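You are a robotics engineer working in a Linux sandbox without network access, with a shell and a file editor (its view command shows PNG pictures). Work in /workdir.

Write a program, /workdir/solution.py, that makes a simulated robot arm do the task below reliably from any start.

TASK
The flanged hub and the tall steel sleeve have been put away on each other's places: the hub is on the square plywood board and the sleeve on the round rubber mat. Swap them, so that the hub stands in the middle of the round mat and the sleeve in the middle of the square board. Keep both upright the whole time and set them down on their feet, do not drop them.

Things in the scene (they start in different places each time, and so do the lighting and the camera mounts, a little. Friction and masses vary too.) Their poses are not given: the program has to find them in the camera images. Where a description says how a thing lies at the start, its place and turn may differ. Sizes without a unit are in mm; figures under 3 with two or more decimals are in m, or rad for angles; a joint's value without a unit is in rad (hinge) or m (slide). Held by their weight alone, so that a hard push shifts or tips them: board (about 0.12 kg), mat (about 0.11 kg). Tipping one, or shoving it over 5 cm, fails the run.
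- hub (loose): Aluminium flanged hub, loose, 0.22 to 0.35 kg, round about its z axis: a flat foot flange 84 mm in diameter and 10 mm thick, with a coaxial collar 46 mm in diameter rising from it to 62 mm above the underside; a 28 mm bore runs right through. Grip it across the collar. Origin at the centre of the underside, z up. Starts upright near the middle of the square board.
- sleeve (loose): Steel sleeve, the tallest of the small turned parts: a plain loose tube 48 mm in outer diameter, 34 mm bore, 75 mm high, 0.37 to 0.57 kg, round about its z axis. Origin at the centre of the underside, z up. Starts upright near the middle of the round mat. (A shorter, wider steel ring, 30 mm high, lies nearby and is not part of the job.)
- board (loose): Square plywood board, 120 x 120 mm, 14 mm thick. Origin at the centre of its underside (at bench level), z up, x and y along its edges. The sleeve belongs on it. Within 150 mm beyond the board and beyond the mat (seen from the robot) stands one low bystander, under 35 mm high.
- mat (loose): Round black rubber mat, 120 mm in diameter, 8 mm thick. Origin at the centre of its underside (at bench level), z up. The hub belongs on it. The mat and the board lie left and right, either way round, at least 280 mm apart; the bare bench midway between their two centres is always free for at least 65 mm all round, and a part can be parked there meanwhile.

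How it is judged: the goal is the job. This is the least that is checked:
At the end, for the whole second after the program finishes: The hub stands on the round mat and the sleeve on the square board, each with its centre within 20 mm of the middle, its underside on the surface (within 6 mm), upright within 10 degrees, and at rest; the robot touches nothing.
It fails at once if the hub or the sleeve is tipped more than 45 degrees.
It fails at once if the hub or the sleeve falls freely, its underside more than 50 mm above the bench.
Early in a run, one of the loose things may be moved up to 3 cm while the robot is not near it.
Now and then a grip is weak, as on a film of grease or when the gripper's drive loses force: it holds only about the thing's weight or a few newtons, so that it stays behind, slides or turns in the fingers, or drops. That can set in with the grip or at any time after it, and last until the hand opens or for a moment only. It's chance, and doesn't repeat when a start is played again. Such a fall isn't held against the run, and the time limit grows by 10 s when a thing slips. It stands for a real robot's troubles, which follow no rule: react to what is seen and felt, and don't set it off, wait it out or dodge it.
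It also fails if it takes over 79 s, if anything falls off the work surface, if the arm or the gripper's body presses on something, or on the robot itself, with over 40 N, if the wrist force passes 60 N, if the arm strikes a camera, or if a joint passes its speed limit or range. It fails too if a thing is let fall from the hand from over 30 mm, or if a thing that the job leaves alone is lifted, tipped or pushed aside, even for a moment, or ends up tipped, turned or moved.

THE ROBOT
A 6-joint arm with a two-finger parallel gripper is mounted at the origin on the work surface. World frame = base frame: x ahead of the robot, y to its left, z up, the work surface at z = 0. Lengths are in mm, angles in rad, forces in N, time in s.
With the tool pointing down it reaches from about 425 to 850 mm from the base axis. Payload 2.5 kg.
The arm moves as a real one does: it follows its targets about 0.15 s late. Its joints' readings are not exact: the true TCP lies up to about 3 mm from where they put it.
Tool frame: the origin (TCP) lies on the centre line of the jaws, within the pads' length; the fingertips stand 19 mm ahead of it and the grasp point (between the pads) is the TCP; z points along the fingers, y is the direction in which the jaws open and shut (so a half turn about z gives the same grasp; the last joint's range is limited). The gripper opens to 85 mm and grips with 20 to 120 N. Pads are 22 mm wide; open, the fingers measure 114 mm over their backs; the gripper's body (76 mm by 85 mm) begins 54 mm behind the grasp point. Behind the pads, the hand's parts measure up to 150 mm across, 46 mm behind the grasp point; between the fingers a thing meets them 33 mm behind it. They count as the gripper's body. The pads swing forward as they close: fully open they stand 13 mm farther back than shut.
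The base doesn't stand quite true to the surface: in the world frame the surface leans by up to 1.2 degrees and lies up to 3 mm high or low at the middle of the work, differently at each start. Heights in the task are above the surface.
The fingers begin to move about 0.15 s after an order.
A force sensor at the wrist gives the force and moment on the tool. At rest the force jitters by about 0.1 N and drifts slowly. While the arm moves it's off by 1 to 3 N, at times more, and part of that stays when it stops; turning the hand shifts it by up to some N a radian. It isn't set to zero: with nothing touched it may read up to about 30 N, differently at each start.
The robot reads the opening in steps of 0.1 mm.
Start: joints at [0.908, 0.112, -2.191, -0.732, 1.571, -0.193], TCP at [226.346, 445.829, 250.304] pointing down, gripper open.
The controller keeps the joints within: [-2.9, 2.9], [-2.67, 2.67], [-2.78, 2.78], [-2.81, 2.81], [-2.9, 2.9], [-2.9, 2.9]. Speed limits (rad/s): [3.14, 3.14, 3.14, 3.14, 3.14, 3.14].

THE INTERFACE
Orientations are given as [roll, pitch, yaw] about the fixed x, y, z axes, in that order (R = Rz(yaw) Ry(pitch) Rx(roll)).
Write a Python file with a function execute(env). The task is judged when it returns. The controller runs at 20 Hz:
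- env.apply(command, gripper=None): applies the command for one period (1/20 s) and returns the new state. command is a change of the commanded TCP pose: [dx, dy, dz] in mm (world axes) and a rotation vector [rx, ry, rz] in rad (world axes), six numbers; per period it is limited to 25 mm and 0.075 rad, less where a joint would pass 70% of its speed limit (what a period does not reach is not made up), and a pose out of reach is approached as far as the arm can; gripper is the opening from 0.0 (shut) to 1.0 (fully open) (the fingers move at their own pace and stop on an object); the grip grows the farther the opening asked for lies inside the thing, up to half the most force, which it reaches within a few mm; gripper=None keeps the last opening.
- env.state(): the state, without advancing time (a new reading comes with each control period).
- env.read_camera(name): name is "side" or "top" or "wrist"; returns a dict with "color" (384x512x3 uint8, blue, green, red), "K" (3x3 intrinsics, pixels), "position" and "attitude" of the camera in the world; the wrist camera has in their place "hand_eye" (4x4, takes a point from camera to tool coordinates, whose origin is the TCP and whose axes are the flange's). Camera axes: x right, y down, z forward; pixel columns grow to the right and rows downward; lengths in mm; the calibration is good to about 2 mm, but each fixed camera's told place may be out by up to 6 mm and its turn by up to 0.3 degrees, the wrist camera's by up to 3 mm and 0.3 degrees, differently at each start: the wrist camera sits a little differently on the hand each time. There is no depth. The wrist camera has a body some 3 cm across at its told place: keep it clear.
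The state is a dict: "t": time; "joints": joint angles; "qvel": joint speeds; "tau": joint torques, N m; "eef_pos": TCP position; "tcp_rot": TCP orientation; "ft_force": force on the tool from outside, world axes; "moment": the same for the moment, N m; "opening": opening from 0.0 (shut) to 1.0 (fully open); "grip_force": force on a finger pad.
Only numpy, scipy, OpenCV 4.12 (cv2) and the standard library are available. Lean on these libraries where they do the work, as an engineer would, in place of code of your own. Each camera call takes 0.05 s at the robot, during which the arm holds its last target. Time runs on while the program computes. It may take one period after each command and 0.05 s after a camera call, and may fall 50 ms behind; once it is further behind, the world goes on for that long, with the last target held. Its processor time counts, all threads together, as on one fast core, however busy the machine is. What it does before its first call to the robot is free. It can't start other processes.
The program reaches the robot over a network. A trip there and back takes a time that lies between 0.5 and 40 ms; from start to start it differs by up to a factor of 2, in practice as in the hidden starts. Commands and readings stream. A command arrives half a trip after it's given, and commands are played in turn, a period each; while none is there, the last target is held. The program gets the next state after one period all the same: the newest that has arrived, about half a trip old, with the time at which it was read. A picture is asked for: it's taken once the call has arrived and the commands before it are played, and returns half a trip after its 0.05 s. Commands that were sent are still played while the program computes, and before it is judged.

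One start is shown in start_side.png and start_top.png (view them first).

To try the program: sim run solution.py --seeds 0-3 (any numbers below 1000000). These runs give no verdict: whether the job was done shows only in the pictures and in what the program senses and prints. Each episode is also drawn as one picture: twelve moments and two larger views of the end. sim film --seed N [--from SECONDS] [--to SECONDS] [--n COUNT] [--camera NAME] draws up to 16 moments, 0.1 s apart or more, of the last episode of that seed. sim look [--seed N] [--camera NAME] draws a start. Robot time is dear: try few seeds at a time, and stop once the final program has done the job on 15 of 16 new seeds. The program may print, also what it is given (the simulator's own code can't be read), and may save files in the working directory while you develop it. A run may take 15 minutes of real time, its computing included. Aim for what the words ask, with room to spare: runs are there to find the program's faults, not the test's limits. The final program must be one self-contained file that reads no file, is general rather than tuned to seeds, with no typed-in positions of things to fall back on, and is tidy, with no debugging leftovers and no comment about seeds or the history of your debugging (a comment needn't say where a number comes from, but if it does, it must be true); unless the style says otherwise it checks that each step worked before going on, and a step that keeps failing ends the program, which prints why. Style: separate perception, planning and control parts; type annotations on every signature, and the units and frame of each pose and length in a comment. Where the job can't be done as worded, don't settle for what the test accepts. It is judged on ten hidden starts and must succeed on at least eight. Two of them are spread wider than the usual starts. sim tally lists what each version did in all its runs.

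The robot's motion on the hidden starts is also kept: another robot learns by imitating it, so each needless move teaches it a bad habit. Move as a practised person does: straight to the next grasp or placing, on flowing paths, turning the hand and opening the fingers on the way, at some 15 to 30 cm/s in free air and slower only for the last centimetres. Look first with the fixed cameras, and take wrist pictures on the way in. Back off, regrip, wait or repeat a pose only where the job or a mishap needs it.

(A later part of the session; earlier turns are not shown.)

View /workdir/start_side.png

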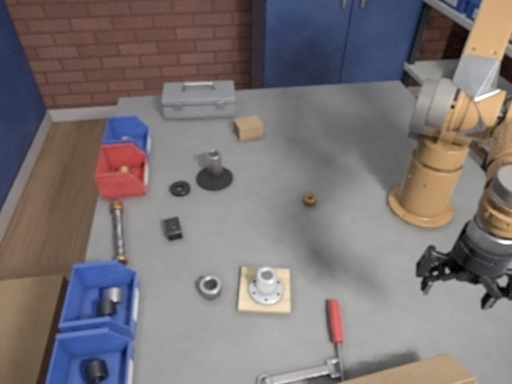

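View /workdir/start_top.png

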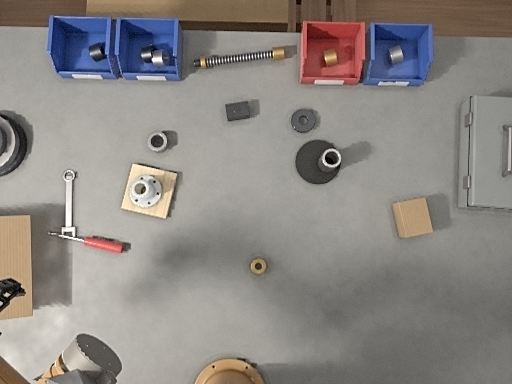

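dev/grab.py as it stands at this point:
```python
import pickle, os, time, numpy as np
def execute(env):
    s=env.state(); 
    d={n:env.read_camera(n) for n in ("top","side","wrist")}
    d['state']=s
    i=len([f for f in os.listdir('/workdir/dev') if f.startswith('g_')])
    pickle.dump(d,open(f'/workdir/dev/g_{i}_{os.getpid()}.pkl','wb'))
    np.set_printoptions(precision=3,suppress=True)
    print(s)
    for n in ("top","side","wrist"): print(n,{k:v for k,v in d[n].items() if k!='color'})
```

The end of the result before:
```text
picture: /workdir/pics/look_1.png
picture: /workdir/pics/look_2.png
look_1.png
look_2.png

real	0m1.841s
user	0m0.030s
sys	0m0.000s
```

```bash
cd /workdir; sim run dev/grab.py --seeds 2-11 | grep -E "^seed"; ls dev; cat > dev/sheet.py <<'E'
import pickle,glob,cv2,numpy as np
fs=sorted(glob.glob('/workdir/dev/g_*.pkl'),key=lambda f:int(f.split('_')[1]))
D=[pickle.load(open(f,'rb')) for f in fs]
for n in ('top','side','wrist'):
    ims=[d[n]['color'] for d in D][:12]
    cv2.imwrite(f'/workdir/dev/sheet_{n}.png',np.vstack([np.hstack(ims[i:i+3]) for i in range(0,12,3)]))
for d in D: print(d['top']['position'].round(),d['side']['position'].round(),d['wrist']['hand_eye'][:3,3])
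E
python3 dev/sheet.py
```

View /workdir/dev/sheet_top.png

View /workdir/dev/sheet_side.png

```text
seed 2: ran (1.49 s)
seed 3: ran (1.49 s)
seed 4: ran (1.48 s)
seed 5: ran (1.49 s)
seed 6: ran (1.5 s)
seed 7: ran (1.48 s)
seed 8: ran (1.49 s)
seed 9: ran (1.48 s)
seed 10: ran (1.49 s)
seed 11: ran (1.48 s)
g_0_862.pkl
g_10_2224.pkl
g_11_2242.pkl
g_1_861.pkl
g_2_1248.pkl
g_3_1247.pkl
g_4_1251.pkl
g_5_1249.pkl
g_6_1743.pkl
g_7_1746.pkl
g_8_1749.pkl
g_9_1752.pkl
grab.py
[ 402.  -47. 1176.] [660. 761. 828.] [  84.64509397    3.108995   -123.1993851 ]
[ 383.  -82. 1195.] [630. 754. 848.] [  84.64512584    3.11010344 -123.20114826]
[ 385.  -87. 1204.] [630. 769. 834.] [  84.64600429    3.10890874 -123.20008494]
[ 376.  -93. 1174.] [628. 760. 851.] [  84.64662932    3.10625263 -123.19653535]
[ 386.  -90. 1205.] [636. 745. 863.] [  84.64680477    3.10691307 -123.19771586]
[ 413.  -73. 1202.] [632. 775. 829.] [  84.64434182    3.10946177 -123.19942598]
[ 395.  -68. 1177.] [643. 784. 826.] [  84.64534948    3.10909427 -123.19977391]
[ 356.  -88. 1183.] [614. 743. 846.] [  84.64471585    3.10880828 -123.19874877]
[ 391.  -52. 1209.] [660. 782. 828.] [  84.6471819     3.10604334 -123.19671716]
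[ 413.  -65. 1192.] [633. 790. 826.] [  84.64403372    3.10770468 -123.19641751]
[ 395.  -85. 1198.] [651. 780. 835.] [  84.64478186    3.10941972 -123.19976246]
[ 384.  -59. 1205.] [640. 755. 834.] [  84.64577571    3.10625907 -123.19576835]
```

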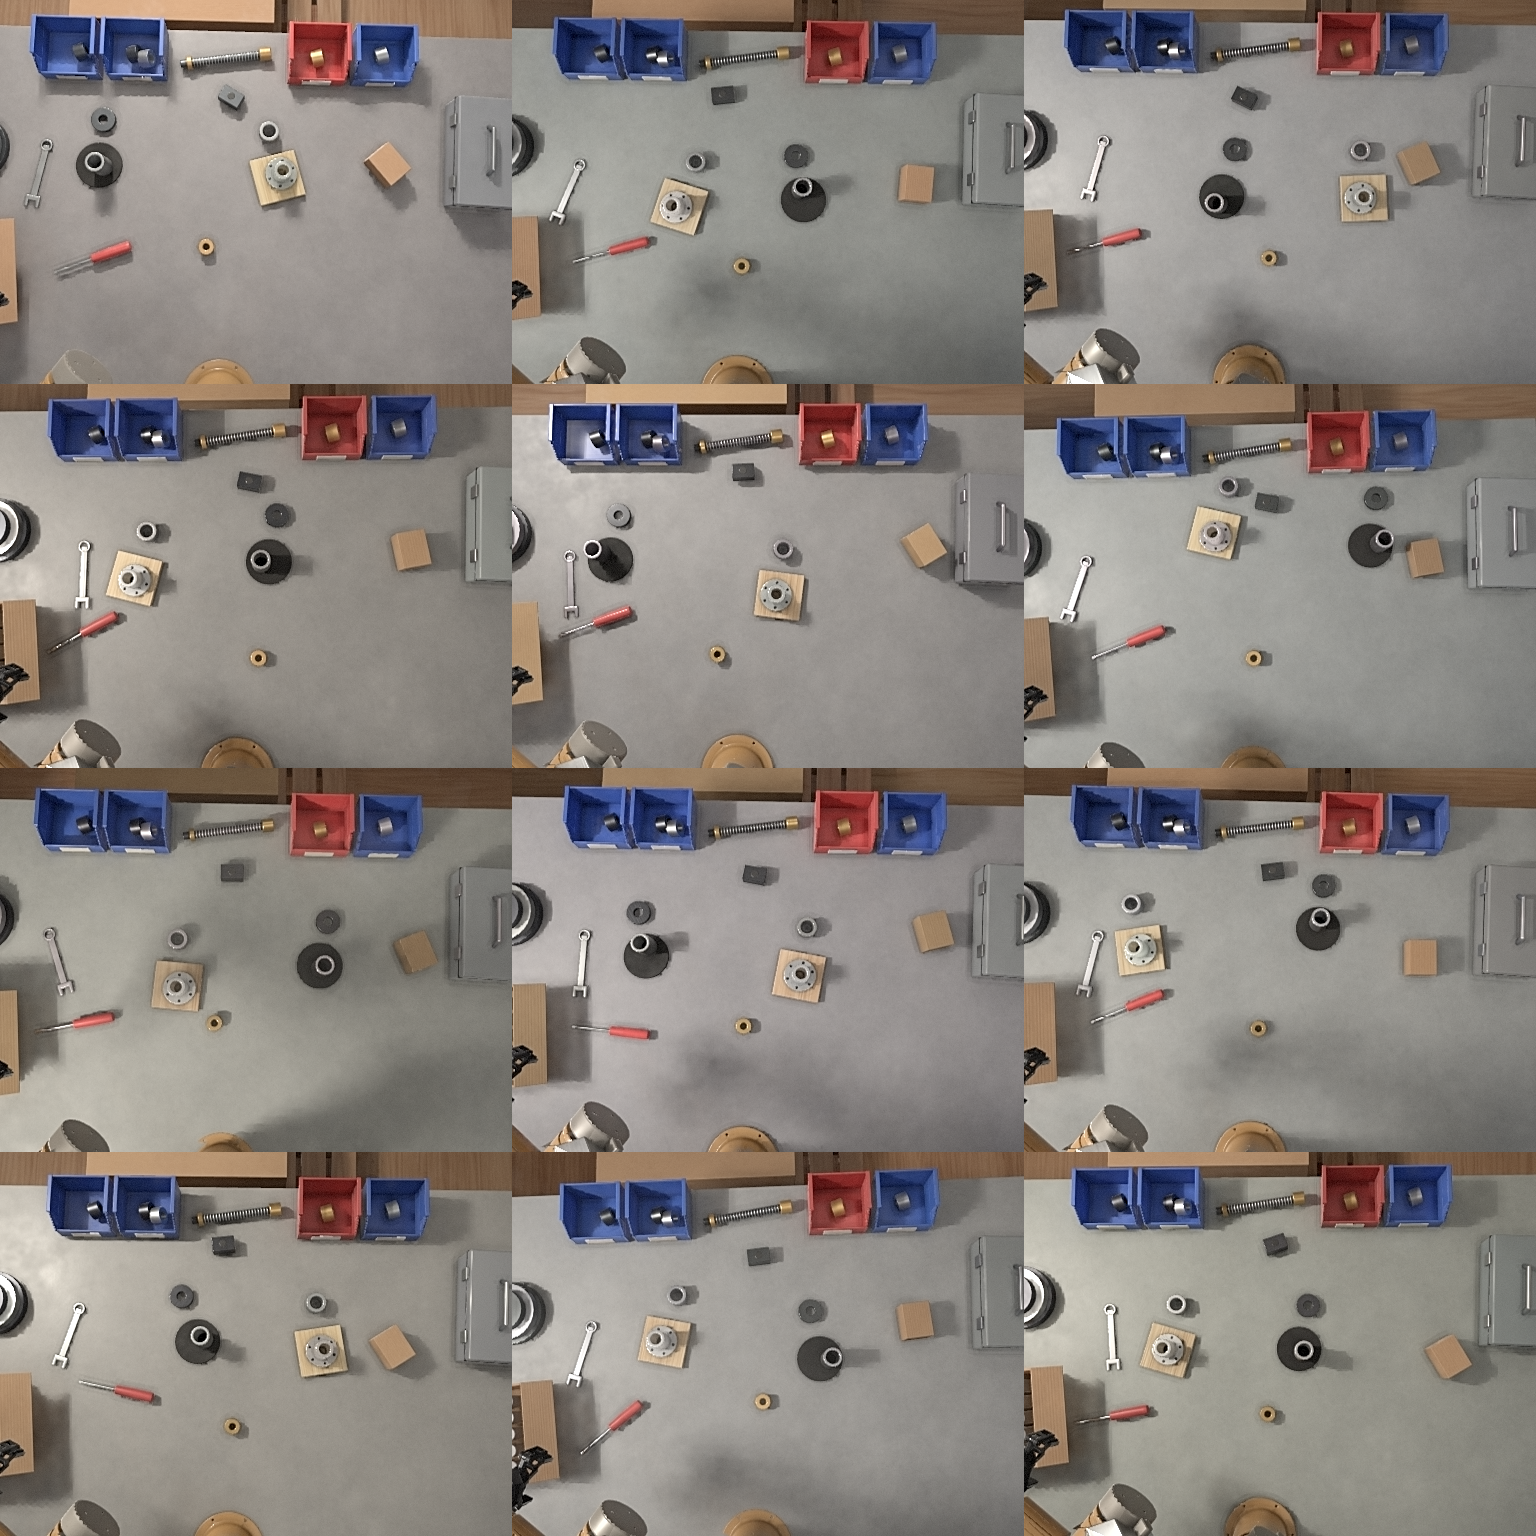

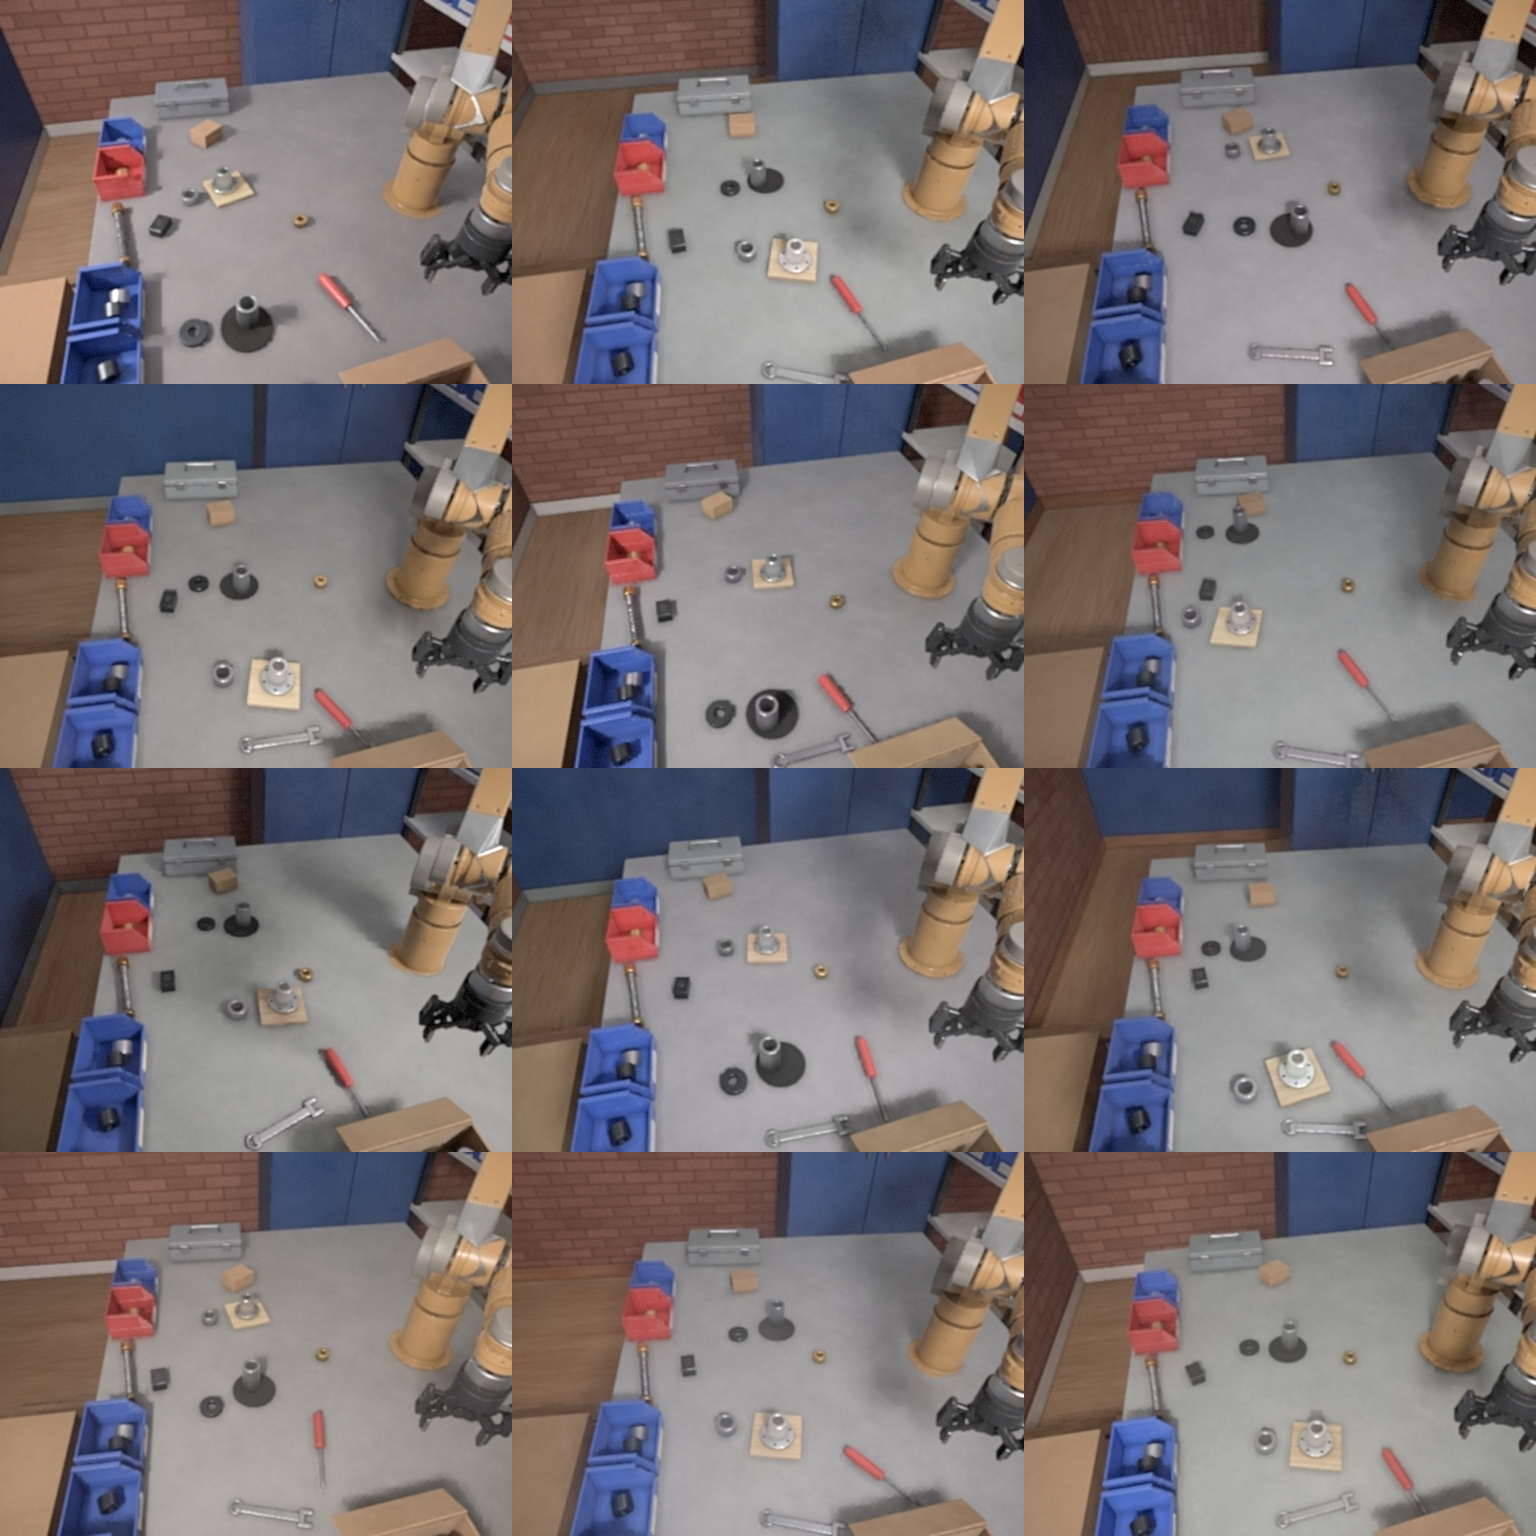

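```bash
cd /workdir; cat > dev/z.py <<'E'
import pickle,glob,cv2,numpy as np
fs=sorted(glob.glob('/workdir/dev/g_*.pkl'),key=lambda f:int(f.split('_')[1]))
D=[pickle.load(open(f,'rb')) for f in fs]
out=[cv2.resize(D[i]['top']['color'][110:240,60:400],None,fx=4,fy=4,interpolation=cv2.INTER_CUBIC) for i in (0,4,6)]
cv2.imwrite('dev/z.png',np.vstack(out))
cv2.imwrite('dev/w.png',np.hstack([D[i]['wrist']['color'] for i in (0,1)]))
E
python3 dev/z.py
```

View /workdir/dev/z.png

View /workdir/dev/w.png

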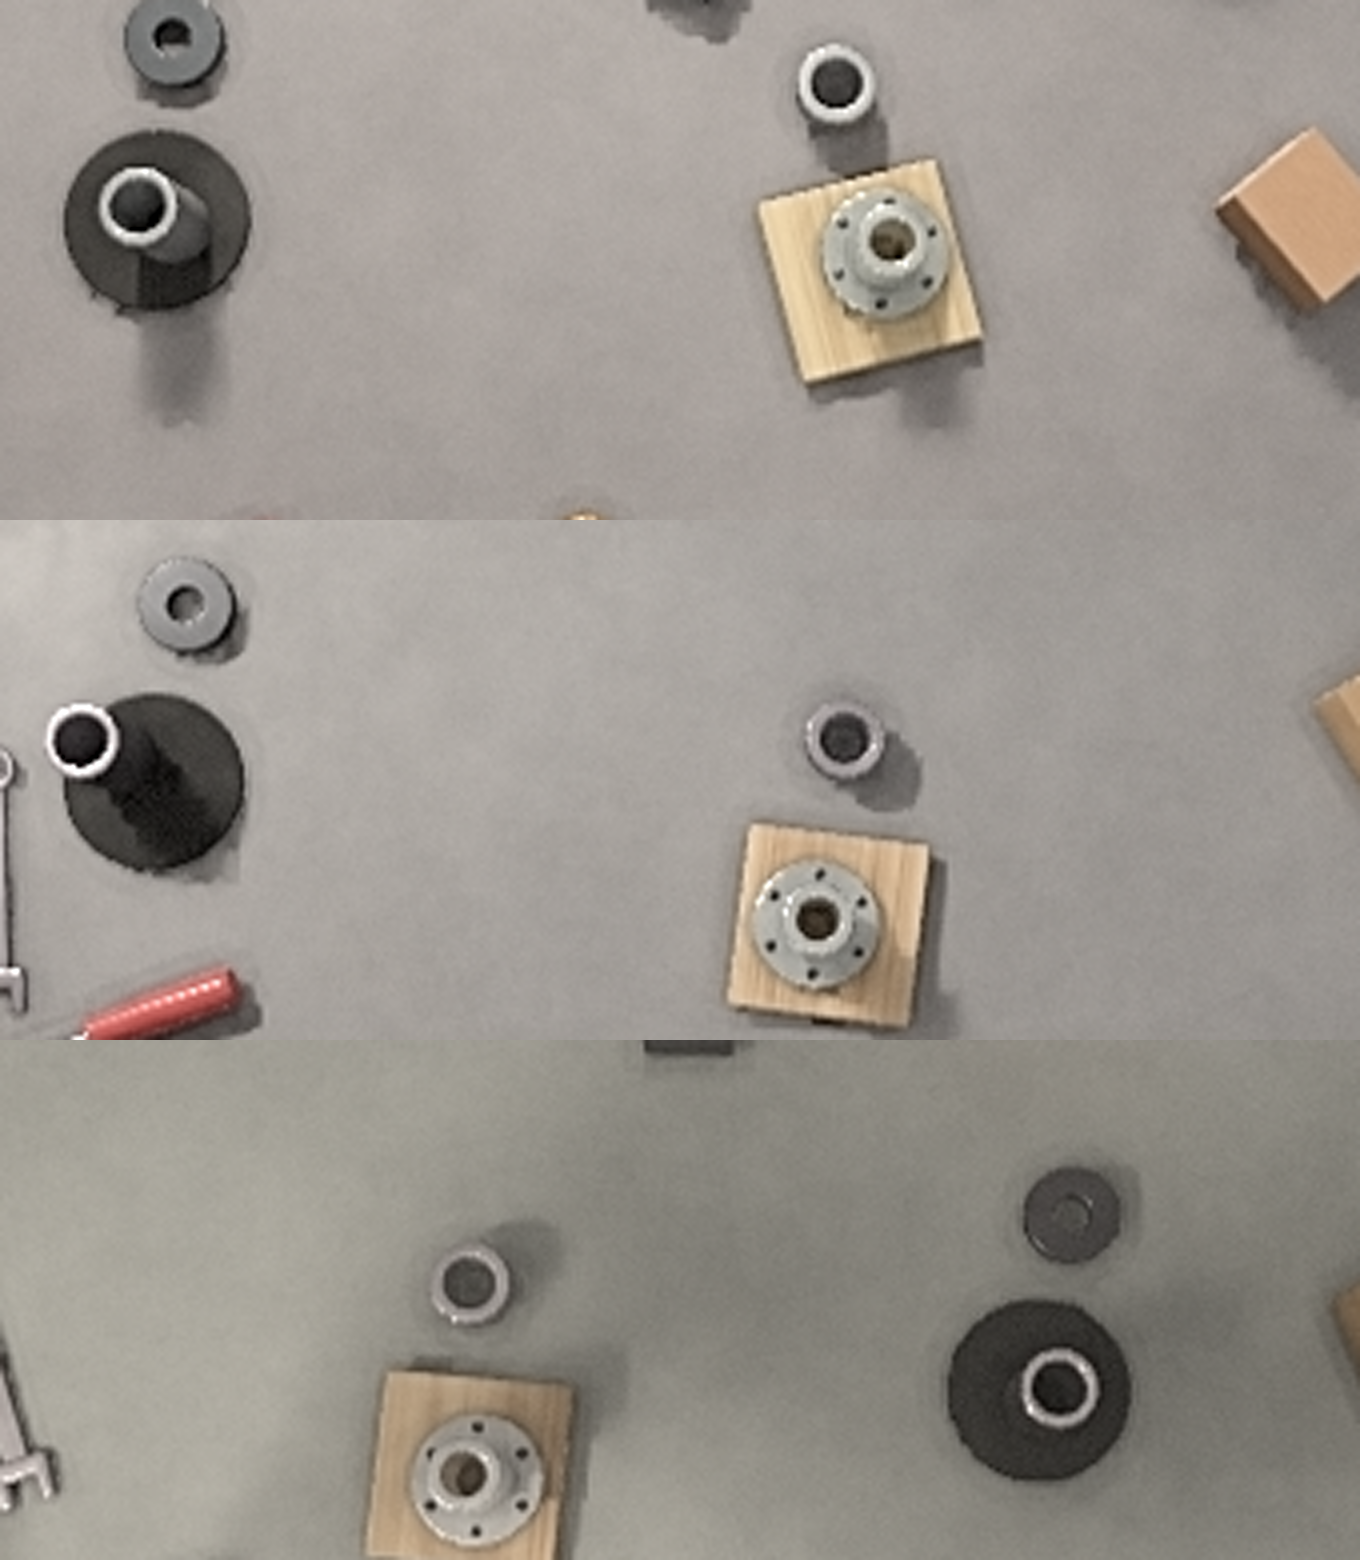

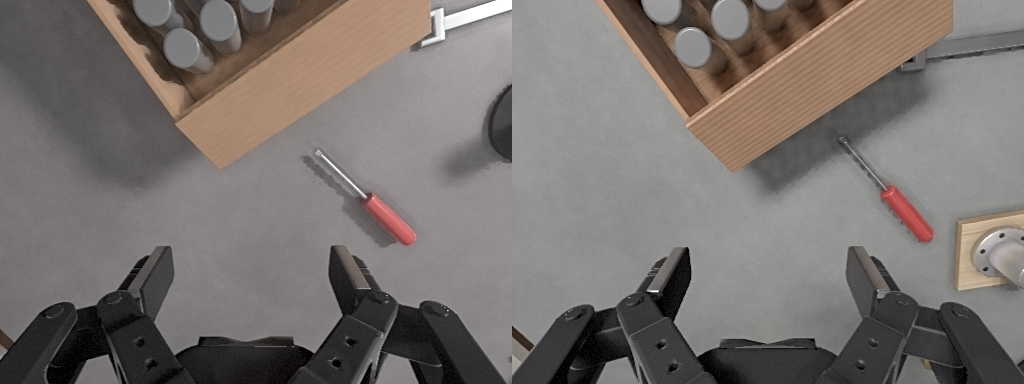

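```bash
cd /workdir; cat > dev/coarse.py <<'E'
import cv2, numpy as np
from scipy.spatial.transform import Rotation as Rot
def plan(img,cam,z,x0,y0,nx,ny,res):
    R=Rot.from_euler('xyz',cam['attitude']).as_matrix()
    H=cam['K']@R.T@np.column_stack([[res,0,0],[0,res,0],np.array([x0,y0,z])-cam['position']])
    return cv2.warpPerspective(img,H,(nx,ny),flags=cv2.INTER_LINEAR|cv2.WARP_INVERSE_MAP,borderMode=cv2.BORDER_REPLICATE)
def find(cam):
    im=cam['color'].astype(np.float32)
    g=np.log(im.mean(2)+10); yel=(im[...,2]-im[...,0])/(im[...,2]+im[...,0]+20)
    out=[]
    for f,z,sq,sg,sat in((g,6,0,1,.08),(yel,12,1,-1,.02)):
        p=cv2.GaussianBlur(plan(f,cam,z,330,-520,170,347,3),(0,0),1)
        gx=cv2.Sobel(p,-1,1,0)/8;gy=cv2.Sobel(p,-1,0,1)/8;m=np.hypot(gx,gy)+sat
        gx/=m;gy/=m
        Y,X=np.mgrid[-30:31,-30:31]*3.
        best=(-1,)
        for a in (np.radians(np.arange(0,90,6)) if sq else [0]):
            u=X*np.cos(a)+Y*np.sin(a);v=-X*np.sin(a)+Y*np.cos(a)
            d=np.maximum(abs(u),abs(v)) if sq else np.hypot(X,Y)
            ny_,nx_=np.gradient(d,3);w=np.exp(-.5*((d-60)/1.5)**2);w/=w.sum()
            s=sg*(cv2.filter2D(gx,-1,w*nx_)+cv2.filter2D(gy,-1,w*ny_))
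            _,mx,_,l=cv2.minMaxLoc(s)
            if mx>best[0]:best=(mx,330+3*l[0],-520+3*l[1],a)
        out.append(best)
    return out
E
cat > dev/t1.py <<'E'
import pickle,glob,sys; sys.path.insert(0,'dev')
from coarse import *
for f in sorted(glob.glob('/workdir/dev/g_*.pkl'),key=lambda f:int(f.split('_')[1])):
    d=pickle.load(open(f,'rb')); print(np.round(find(d['top']),2).tolist())
d=pickle.load(open(glob.glob('/workdir/dev/g_5_*')[0],'rb'))
E
python3 dev/t1.py
cat > dev/explore.py <<'E'
import sys,pickle,os; sys.path.insert(0,'/workdir/dev')
from coarse import *
def execute(env):
    log=[]
    s=env.state(); top=env.read_camera('top'); log.append(('top',top,env.state()))
    (_,mx,my,_),(_,bx,by,_)=find(top)
    cmd=np.r_[s['eef_pos'],s['tcp_rot'][2]]
    def pic():
        a=env.state(); c=env.read_camera('wrist'); log.append(('wrist',c,a,env.state()))
    def go(p,T,pics=(),hold=0):
        nonlocal cmd
        p=np.r_[p,np.arctan2(p[1],p[0])]; a=cmd.copy(); n=int(T*20)
        for i in range(1,n+1+hold):
            u=min(i/n,1); q=a+(p-a)*(3*u*u-2*u**3); d=q-cmd; cmd=q
            st=env.apply([*d[:3],0,0,d[3]]); log.append(('s',cmd.copy(),st))
            if i in pics: pic()
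    for x,y in sorted([(mx,my),(bx,by)],key=lambda p:-p[1]):
        go([x,y,200],2.0,(20,28,34),10); pic()
        go([x,y,150],.5,(),8); pic()
        go([x,y,115],.5,(),8); pic()
        go([x,y,200],.6,(6,),0)
    pickle.dump(log,open(f'/workdir/dev/e_{int(mx)}_{int(my)}.pkl','wb'))
E
sim run dev/explore.py --seeds 0-2; ls dev
```

```text
[[0.73, 576.0, 326.0, 0.0], [0.4, 546.0, -136.0, 0.31]]
[[0.71, 492.0, -163.0, 0.0], [0.42, 474.0, 155.0, 1.26]]
[[0.76, 477.0, 80.0, 0.0], [0.48, 477.0, -298.0, 0.0]]
[[0.76, 540.0, -76.0, 0.0], [0.41, 492.0, 269.0, 1.36]]
[[0.7, 552.0, 341.0, 0.0], [0.46, 447.0, -112.0, 1.47]]
[[0.73, 603.0, -322.0, 0.0], [0.47, 645.0, 89.0, 1.36]]
[[0.72, 516.0, -244.0, 0.0], [0.47, 456.0, 119.0, 1.47]]
[[0.71, 516.0, 269.0, 0.0], [0.51, 477.0, -136.0, 1.47]]
[[0.73, 600.0, -169.0, 0.0], [0.49, 528.0, 299.0, 0.21]]
[[0.74, 531.0, 98.0, 0.0], [0.45, 507.0, -232.0, 0.1]]
[[0.65, 468.0, -181.0, 0.0], [0.44, 528.0, 230.0, 1.36]]
[[0.77, 471.0, -103.0, 0.0], [0.47, 468.0, 242.0, 1.26]]
seed 0: ran (12.19 s, 0.11 s of it while the program computed)
  peaks (forces smoothed over 0.04 s; joint_speed as a share of its limit): {'wrist_N': 2.27, 'joint_speed': 0.23}
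seed 1: ran (12.15 s, 0.11 s of it while the program computed)
  peaks (forces smoothed over 0.04 s; joint_speed as a share of its limit): {'wrist_N': 2.57, 'joint_speed': 0.19}
seed 2: ran (12.17 s, 0.1 s of it while the program computed)
  peaks (forces smoothed over 0.04 s; joint_speed as a share of its limit): {'wrist_N': 2.07, 'joint_speed': 0.2}
seed 0 drawn, picture: /workdir/pics/film_15_0.png
seed 1 drawn, picture: /workdir/pics/film_15_1.png
seed 2 drawn, picture: /workdir/pics/film_15_2.png
3 run
coarse.py
e_492_-163.pkl
e_540_-76.pkl
e_576_326.pkl
explore.py
g_0_862.pkl
g_10_2224.pkl
g_11_2242.pkl
g_1_861.pkl
g_2_1248.pkl
g_3_1247.pkl
g_4_1251.pkl
g_5_1249.pkl
g_6_1743.pkl
g_7_1746.pkl
g_8_1749.pkl
g_9_1752.pkl
grab.py
sheet.py
sheet_side.png
sheet_top.png
sheet_wrist.png
t1.py
w.png
z.png
z.py
```

```bash
cd /workdir; cat > dev/t2.py <<'E'
import pickle,glob,cv2,numpy as np
np.set_printoptions(precision=2,suppress=True,linewidth=200)
rows=[]
for f in sorted(glob.glob('dev/e_*.pkl')):
    L=pickle.load(open(f,'rb'))
    W=[e for e in L if e[0]=='wrist']
    print(f,[ (round(e[2]['t'],3),round(e[3]['t'],3)) for e in W[:5]])
    rows+= [np.hstack([W[i]['color'] if 0 else W[i][1]['color'] for i in ii]) for ii in ((1,3,5),(8,10,12))]
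cv2.imwrite('dev/w.png',np.vstack(rows[:4]))
for e in L[1:125]:
    if e[0]=='s': print(round(e[2]['t'],3),e[1],e[2]['eef_pos']-e[1][:3],e[2]['tcp_rot'],e[2]['ft_force'])
    else: print('pic',e[2]['t'],e[3]['t'],e[3]['eef_pos']-e[2]['eef_pos'])
E
python3 dev/t2.py
```

View /workdir/dev/w.png

```text
dev/e_492_-163.pkl [(1.167, 1.233), (1.633, 1.7), (2.0, 2.067), (2.867, 2.933), (3.833, 3.892)]
dev/e_540_-76.pkl [(1.158, 1.225), (1.625, 1.692), (1.992, 2.05), (2.85, 2.917), (3.817, 3.875)]
dev/e_576_326.pkl [(1.167, 1.225), (1.625, 1.692), (1.992, 2.058), (2.858, 2.917), (3.817, 3.875)]
0.217 [226.31 444.85 249.13   1.1 ] [-0.63  0.23  0.12] [-3.14  0.    1.1 ] [ 0.92 -5.72 -2.53]
0.267 [228.2  444.21 248.87   1.1 ] [-2.52  0.89  0.4 ] [-3.14  0.    1.1 ] [ 0.87 -5.73 -2.63]
0.317 [231.28 443.16 248.44   1.09] [-5.5   1.9   0.85] [-3.14  0.    1.1 ] [ 0.4  -5.47 -2.4 ]
0.367 [235.47 441.74 247.85   1.08] [-8.63  3.03  1.66] [-3.14  0.    1.1 ] [ 0.09 -5.79 -2.84]
0.417 [240.71 439.95 247.11   1.08] [-11.52   4.42   2.96] [-3.14  0.    1.1 ] [ 0.21 -5.38 -2.03]
0.467 [246.94 437.84 246.23   1.07] [-14.26   5.74   3.91] [-3.14 -0.    1.09] [ 0.24 -5.05 -1.92]
0.517 [254.09 435.41 245.23   1.05] [-17.     6.72   4.22] [-3.14 -0.    1.08] [-0.2  -4.83 -1.85]
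0.567 [262.1  432.69 244.1    1.04] [-19.62   7.58   4.36] [-3.14 -0.    1.07] [ 0.88 -4.71 -1.59]
0.617 [270.89 429.7  242.87   1.03] [-22.01   8.4    4.52] [-3.14  0.    1.06] [-0.47 -4.84 -2.96]
0.667 [280.4  426.46 241.53   1.01] [-24.21   9.21   4.74] [-3.14  0.    1.05] [-0.33 -5.48 -3.53]
0.717 [290.57 423.01 240.1    0.99] [-26.23   9.94   4.95] [-3.14  0.    1.04] [ 0.82 -5.69 -3.85]
0.767 [301.33 419.35 238.59   0.97] [-28.18  10.62   5.15] [-3.14  0.    1.02] [ 0.44 -4.98 -3.23]
0.817 [312.62 415.51 237.01   0.96] [-29.96  11.23   5.36] [-3.14  0.    1.01] [-0.04 -5.34 -3.12]
0.867 [324.37 411.52 235.36   0.94] [-31.55  11.79   5.56] [-3.14  0.    0.99] [-0.05 -5.5  -3.39]
0.917 [336.51 407.4  233.65   0.92] [-32.95  12.27   5.72] [-3.14  0.    0.97] [-0.5  -5.5  -3.22]
0.967 [348.98 403.16 231.9    0.89] [-34.17  12.69   5.86] [-3.14  0.    0.95] [ 1.13 -5.49 -2.97]
1.017 [361.71 398.83 230.11   0.87] [-35.2   13.05   5.95] [-3.14  0.    0.93] [ 0.25 -6.56 -1.93]
1.067 [374.64 394.44 228.29   0.85] [-36.04  13.32   6.01] [-3.14  0.    0.91] [-1.17 -6.05 -2.32]
1.117 [387.7  390.   226.46   0.83] [-36.67  13.52   6.04] [-3.14  0.    0.89] [-0.87 -6.38 -3.02]
1.167 [400.83 385.53 224.61   0.81] [-37.12  13.67   6.04] [-3.14  0.    0.87] [-1.29 -6.72 -4.26]
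pic 1.1667 1.225 [15.02 -5.14 -2.2 ]
1.275 [413.96 381.07 222.77   0.79] [-23.35   8.55   3.8 ] [3.14 0.   0.83] [ 3.23 -5.91 -1.9 ]
1.325 [427.02 376.63 220.93   0.76] [-29.22  10.29   4.13] [-3.14  0.    0.81] [ 0.08 -6.3  -2.55]
1.375 [439.95 372.24 219.12   0.74] [-34.16  12.7    5.25] [-3.14  0.    0.8 ] [-0.99 -4.09 -1.88]
1.425 [452.68 367.91 217.33   0.72] [-35.4   13.39   6.22] [ 3.14 -0.    0.78] [ 2.01 -5.43 -3.19]
1.475 [465.15 363.67 215.57   0.7 ] [-35.61  13.95   6.75] [ 3.14 -0.    0.76] [ 0.41 -4.74 -2.23]
1.525 [477.29 359.55 213.87   0.68] [-35.24  13.89   6.73] [ 3.14 -0.    0.74] [ 0.04 -5.95 -1.92]
1.575 [489.04 355.56 212.22   0.66] [-34.54  13.46   6.28] [ 3.14 -0.    0.72] [-0.31 -4.97 -3.83]
1.625 [500.33 351.72 210.63   0.64] [-33.58  13.02   5.88] [ 3.14 -0.    0.7 ] [-0.72 -4.88 -3.73]
pic 1.625 1.6917 [15.98 -5.56 -2.42]
1.742 [511.09 348.06 209.12   0.62] [-18.31   7.08   3.27] [ 3.14 -0.    0.66] [ 1.32 -6.54 -3.47]
1.792 [521.26 344.6  207.69   0.61] [-22.88   8.37   3.34] [-3.14  0.    0.65] [-1.35 -6.14 -2.57]
1.842 [530.77 341.37 206.35   0.59] [-26.35  10.44   4.  ] [-3.14  0.    0.64] [-1.69 -4.54 -0.72]
1.892 [539.56 338.38 205.12   0.58] [-26.2   10.38   4.5 ] [ 3.14 -0.    0.62] [-0.91 -6.15 -1.16]
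1.942 [547.57 335.66 203.99   0.56] [-24.84   9.88   4.42] [ 3.14 -0.    0.61] [ 1.42 -4.92 -3.08]
1.992 [554.72 333.23 202.99   0.55] [-23.07   9.3    3.98] [ 3.14 -0.    0.59] [-0.52 -5.84 -2.73]
pic 1.9917 2.0583 [11.22 -4.08 -1.93]
2.108 [560.95 331.12 202.12   0.54] [-11.4    4.59   1.68] [3.14 0.   0.56] [ 0.71 -6.25 -2.99]
2.158 [566.19 329.33 201.38   0.53] [-13.01   4.91   1.52] [-3.14  0.    0.55] [ 0.05 -6.29 -3.4 ]
2.208 [570.38 327.91 200.79   0.52] [-13.6    5.86   1.88] [-3.14  0.    0.55] [-0.55 -4.51 -3.15]
2.258 [573.46 326.86 200.36   0.52] [-11.74   5.33   2.21] [-3.14  0.    0.54] [ 0.57 -5.29 -2.46]
2.308 [575.35 326.22 200.09   0.52] [-8.73  4.14  2.16] [ 3.14 -0.    0.53] [ 0.66 -6.28 -1.86]
2.358 [576.   326.   200.     0.52] [-5.51  3.    1.75] [ 3.14 -0.    0.53] [-0.06 -6.09 -2.26]
2.408 [576.   326.   200.     0.52] [-2.72  1.88  1.17] [3.14 0.   0.52] [ 0.12 -6.63 -2.37]
2.458 [576.   326.   200.     0.52] [-1.01  1.16  0.82] [3.14 0.   0.52] [-0.1  -6.33 -2.77]
2.508 [576.   326.   200.     0.52] [-0.23  0.94  0.73] [-3.14  0.    0.52] [-0.46 -5.92 -2.59]
2.558 [576.   326.   200.     0.52] [0.1  0.97 0.88] [-3.14  0.    0.52] [-0.55 -5.88 -2.86]
2.608 [576.   326.   200.     0.52] [0.27 1.02 1.05] [-3.14  0.    0.52] [-0.61 -5.94 -2.47]
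2.658 [576.   326.   200.     0.52] [0.36 1.05 1.17] [-3.14 -0.    0.52] [-0.57 -6.11 -2.48]
2.708 [576.   326.   200.     0.52] [0.4  1.06 1.2 ] [-3.14 -0.    0.52] [-0.59 -6.19 -2.58]
2.758 [576.   326.   200.     0.52] [0.44 1.01 1.21] [-3.14 -0.    0.52] [-0.69 -6.14 -2.54]
2.808 [576.   326.   200.     0.52] [0.49 0.98 1.25] [-3.14 -0.    0.52] [-0.62 -6.07 -2.57]
2.858 [576.   326.   200.     0.52] [0.54 0.95 1.27] [-3.14 -0.    0.52] [-0.58 -5.99 -2.88]
pic 2.8583 2.9167 [ 0.06 -0.05  0.04]
2.967 [576.   326.   198.6    0.52] [0.65 0.89 2.69] [ 3.14 -0.    0.52] [-0.66 -6.03 -2.58]
3.017 [576.   326.   194.8    0.52] [0.63 0.84 6.28] [ 3.14 -0.    0.52] [-0.65 -6.12 -2.63]
3.067 [576.   326.   189.2    0.52] [ 0.71  0.89 11.3 ] [-3.14  0.    0.52] [-1.   -6.28 -2.38]
3.117 [576.   326.   182.4    0.52] [ 1.38  1.17 16.8 ] [ 3.14 -0.    0.52] [-0.14 -6.31 -1.56]
3.167 [576.   326.   175.     0.52] [ 1.9   1.33 20.97] [ 3.14 -0.    0.52] [-0.34 -6.04 -1.05]
3.217 [576.   326.   167.6    0.52] [ 1.73  1.28 22.55] [ 3.14 -0.    0.52] [ 0.27 -5.96 -2.24]
3.267 [576.   326.   160.8    0.52] [ 1.15  1.05 21.79] [ 3.14 -0.    0.52] [-0.22 -5.84 -3.13]
3.317 [576.   326.   155.2    0.52] [ 0.68  0.83 19.56] [-3.14  0.    0.52] [-0.76 -6.24 -3.34]
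3.367 [576.   326.   151.4    0.52] [ 0.46  0.74 16.04] [-3.14  0.    0.52] [-1.12 -6.5  -3.45]
3.417 [576.   326.   150.     0.52] [ 0.22  0.67 10.79] [-3.14  0.    0.52] [ 0.49 -6.08 -2.18]
3.467 [576.   326.   150.     0.52] [-0.08  0.5   5.27] [-3.14  0.    0.51] [-0.46 -6.08 -3.17]
3.517 [576.   326.   150.     0.52] [-0.29  0.37  1.72] [-3.14  0.01  0.51] [-1.47 -6.26 -3.6 ]
3.567 [576.   326.   150.     0.52] [-0.04  0.39  0.55] [-3.14  0.    0.51] [-0.67 -6.22 -3.8 ]
3.617 [576.   326.   150.     0.52] [0.55 0.64 0.98] [-3.14  0.    0.51] [-0.13 -6.17 -3.16]
3.667 [576.   326.   150.     0.52] [1.03 0.87 1.69] [ 3.14 -0.    0.51] [-0.56 -6.01 -2.56]
3.717 [576.   326.   150.     0.52] [1.11 0.87 1.7 ] [ 3.14 -0.    0.51] [-0.32 -6.13 -2.51]
3.767 [576.   326.   150.     0.52] [0.98 0.79 1.47] [ 3.14 -0.    0.51] [-0.39 -6.04 -3.03]
3.817 [576.   326.   150.     0.52] [0.9  0.82 1.49] [ 3.14 -0.    0.51] [-0.25 -6.14 -2.79]
pic 3.8167 3.875 [ 0.03 -0.    0.03]
3.925 [576.   326.   149.02   0.52] [0.91 0.78 2.43] [ 3.14 -0.    0.51] [-0.49 -6.18 -2.82]
3.975 [576.   326.   146.36   0.52] [0.9  0.81 5.13] [ 3.14 -0.    0.51] [-0.63 -6.04 -2.88]
4.025 [576.   326.   142.44   0.52] [1.15 0.94 9.01] [ 3.14 -0.    0.51] [-0.93 -6.01 -2.38]
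4.075 [576.   326.   137.68   0.52] [ 1.52  1.08 12.77] [ 3.14 -0.    0.51] [-0.49 -5.86 -1.9 ]
4.125 [576.   326.   132.5    0.52] [ 1.58  1.08 15.21] [ 3.14 -0.    0.51] [-0.38 -6.3  -1.73]
4.175 [576.   326.   127.32   0.52] [ 1.31  0.98 16.07] [ 3.14 -0.    0.51] [-0.28 -6.21 -1.88]
4.225 [576.   326.   122.56   0.52] [ 0.95  0.82 15.59] [ 3.14 -0.    0.51] [-0.16 -6.68 -2.91]
4.275 [576.   326.   118.64   0.52] [ 0.62  0.66 13.94] [-3.14  0.    0.51] [ 0.33 -6.08 -2.62]
4.325 [576.   326.   115.98   0.52] [ 0.39  0.58 11.32] [-3.14  0.    0.51] [-0.15 -6.3  -2.67]
4.375 [576.   326.   115.     0.52] [0.19 0.5  7.58] [-3.14  0.    0.51] [-0.01 -6.3  -2.04]
4.425 [576.   326.   115.     0.52] [0.04 0.41 3.85] [-3.14  0.    0.51] [-0.4  -6.76 -2.55]
4.475 [576.   326.   115.     0.52] [-0.05  0.4   1.51] [-3.14  0.    0.51] [-0.42 -6.22 -3.08]
4.525 [576.   326.   115.     0.52] [0.12 0.48 0.73] [-3.14  0.    0.51] [-0.04 -6.16 -2.92]
4.575 [576.   326.   115.     0.52] [0.52 0.66 0.99] [-3.14  0.    0.51] [-0.03 -6.26 -2.31]
4.625 [576.   326.   115.     0.52] [0.8  0.74 1.38] [ 3.14 -0.    0.51] [-0.1  -6.28 -2.27]
4.675 [576.   326.   115.     0.52] [0.81 0.77 1.36] [ 3.14 -0.    0.51] [-0.41 -6.46 -2.6 ]
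4.725 [576.   326.   115.     0.52] [0.74 0.72 1.23] [-3.14 -0.    0.51] [-0.47 -6.27 -2.65]
4.775 [576.   326.   115.     0.52] [0.8  0.75 1.34] [ 3.14 -0.    0.51] [-0.46 -6.25 -2.42]
pic 4.775 4.8417 [0.02 0.01 0.03]
4.892 [576.   326.   116.67   0.52] [ 0.77  0.74 -0.39] [ 3.14 -0.    0.51] [-0.45 -6.14 -2.65]
4.942 [576.   326.   121.3    0.52] [ 0.81  0.74 -4.97] [ 3.14 -0.    0.51] [-0.35 -6.19 -2.46]
4.992 [576.   326.   128.28   0.52] [  0.66   0.69 -11.84] [-3.14  0.    0.51] [-0.3  -6.21 -2.53]
5.042 [576.   326.   137.04   0.52] [ -0.26   0.24 -19.55] [-3.14  0.    0.51] [-0.9  -6.24 -3.93]
5.092 [576.   326.   146.97   0.52] [ -0.96   0.01 -25.51] [-3.14  0.01  0.51] [-0.97 -6.04 -3.88]
5.142 [576.   326.   157.5    0.52] [ -0.94   0.09 -28.93] [-3.14  0.01  0.51] [-0.28 -6.67 -3.37]
pic 5.1417 5.2083 [ 0.85  0.26 12.73]
5.258 [576.   326.   168.03   0.52] [  1.17   0.98 -16.59] [ 3.14 -0.    0.51] [-0.65 -5.23 -3.05]
5.308 [576.   326.   177.96   0.52] [  1.95   1.34 -19.77] [ 3.14 -0.01  0.51] [-0.16 -5.68 -0.88]
5.358 [576.   326.   186.72   0.52] [  0.32   0.36 -24.89] [-3.14  0.    0.51] [-0.56 -7.39 -4.23]
5.408 [576.   326.   193.7    0.52] [ -0.76   0.08 -25.45] [-3.14  0.01  0.51] [-1.48 -6.83 -5.49]
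5.458 [576.   326.   198.33   0.52] [ -0.2    0.54 -20.5 ] [-3.14  0.    0.52] [-0.57 -6.11 -2.74]
5.508 [576.   326.   200.     0.52] [  0.86   0.73 -12.7 ] [ 3.14 -0.    0.51] [-0.12 -6.31 -1.43]
5.558 [575.94 325.15 200.     0.51] [ 1.45  1.8  -5.35] [ 3.14 -0.    0.51] [ 1.02 -6.41 -0.99]
5.608 [575.78 322.65 200.     0.51] [ 1.6   4.5  -0.91] [ 3.14 -0.    0.52] [-0.5  -5.51 -1.55]
5.658 [575.52 318.59 200.     0.5 ] [1.43 8.15 0.66] [ 3.14 -0.    0.51] [-0.37 -5.84 -1.96]
5.708 [575.16 313.06 200.     0.49] [ 1.35 12.31  0.65] [-3.14 -0.    0.51] [-0.73 -5.41 -3.41]
5.758 [574.71 306.15 200.     0.48] [ 1.35 16.27  0.4 ] [-3.14  0.    0.51] [-0.65 -4.96 -2.56]
5.808 [574.18 297.93 200.     0.47] [ 1.11 19.94 -0.31] [-3.14  0.    0.5 ] [-0.88 -5.62 -3.1 ]
5.858 [573.57 288.51 200.     0.45] [ 1.2  23.54 -0.67] [-3.14  0.    0.49] [-0.36 -5.61 -2.75]
5.908 [572.88 277.95 200.     0.44] [ 1.7  26.99 -0.32] [-3.14  0.    0.48] [-1.4  -4.59 -3.3 ]
5.958 [572.13 266.36 200.     0.42] [ 2.25 30.27  0.2 ] [-3.14  0.    0.47] [-1.41 -5.73 -3.37]
6.008 [571.31 253.81 200.     0.4 ] [ 2.57 33.34  0.38] [-3.14  0.    0.45] [-0.9  -5.59 -1.94]
6.058 [570.44 240.4  200.     0.37] [ 2.8  36.17  0.45] [-3.14  0.    0.43] [-0.2  -6.37 -1.28]
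6.108 [569.52 226.21 200.     0.35] [ 3.02 38.76  0.51] [-3.14  0.    0.41] [-0.78 -4.25 -2.56]
6.158 [568.55 211.32 200.     0.33] [ 3.27 41.11  0.64] [-3.14  0.    0.39] [ 0.31 -5.05 -3.22]
6.208 [567.55 195.83 200.     0.3 ] [ 3.48 43.21  0.76] [-3.14  0.    0.37] [-1.12 -5.04 -1.96]
6.258 [566.51 179.82 200.     0.27] [ 3.69 45.05  0.89] [-3.14  0.    0.35] [-0.35 -4.85 -1.23]
6.308 [565.44 163.38 200.     0.25] [ 3.86 46.64  1.01] [-3.14  0.    0.32] [-0.68 -5.79 -3.4 ]
6.358 [564.35 146.59 200.     0.22] [ 4.   47.97  1.1 ] [-3.14  0.    0.3 ] [-1.41 -5.05 -3.24]
6.408 [563.24 129.53 200.     0.19] [ 4.13 49.05  1.21] [-3.14  0.    0.27] [-0.42 -4.59 -1.44]
6.458 [562.12 112.31 200.     0.16] [ 4.22 49.89  1.3 ] [-3.14  0.    0.24] [-0.9  -5.97 -3.52]
```

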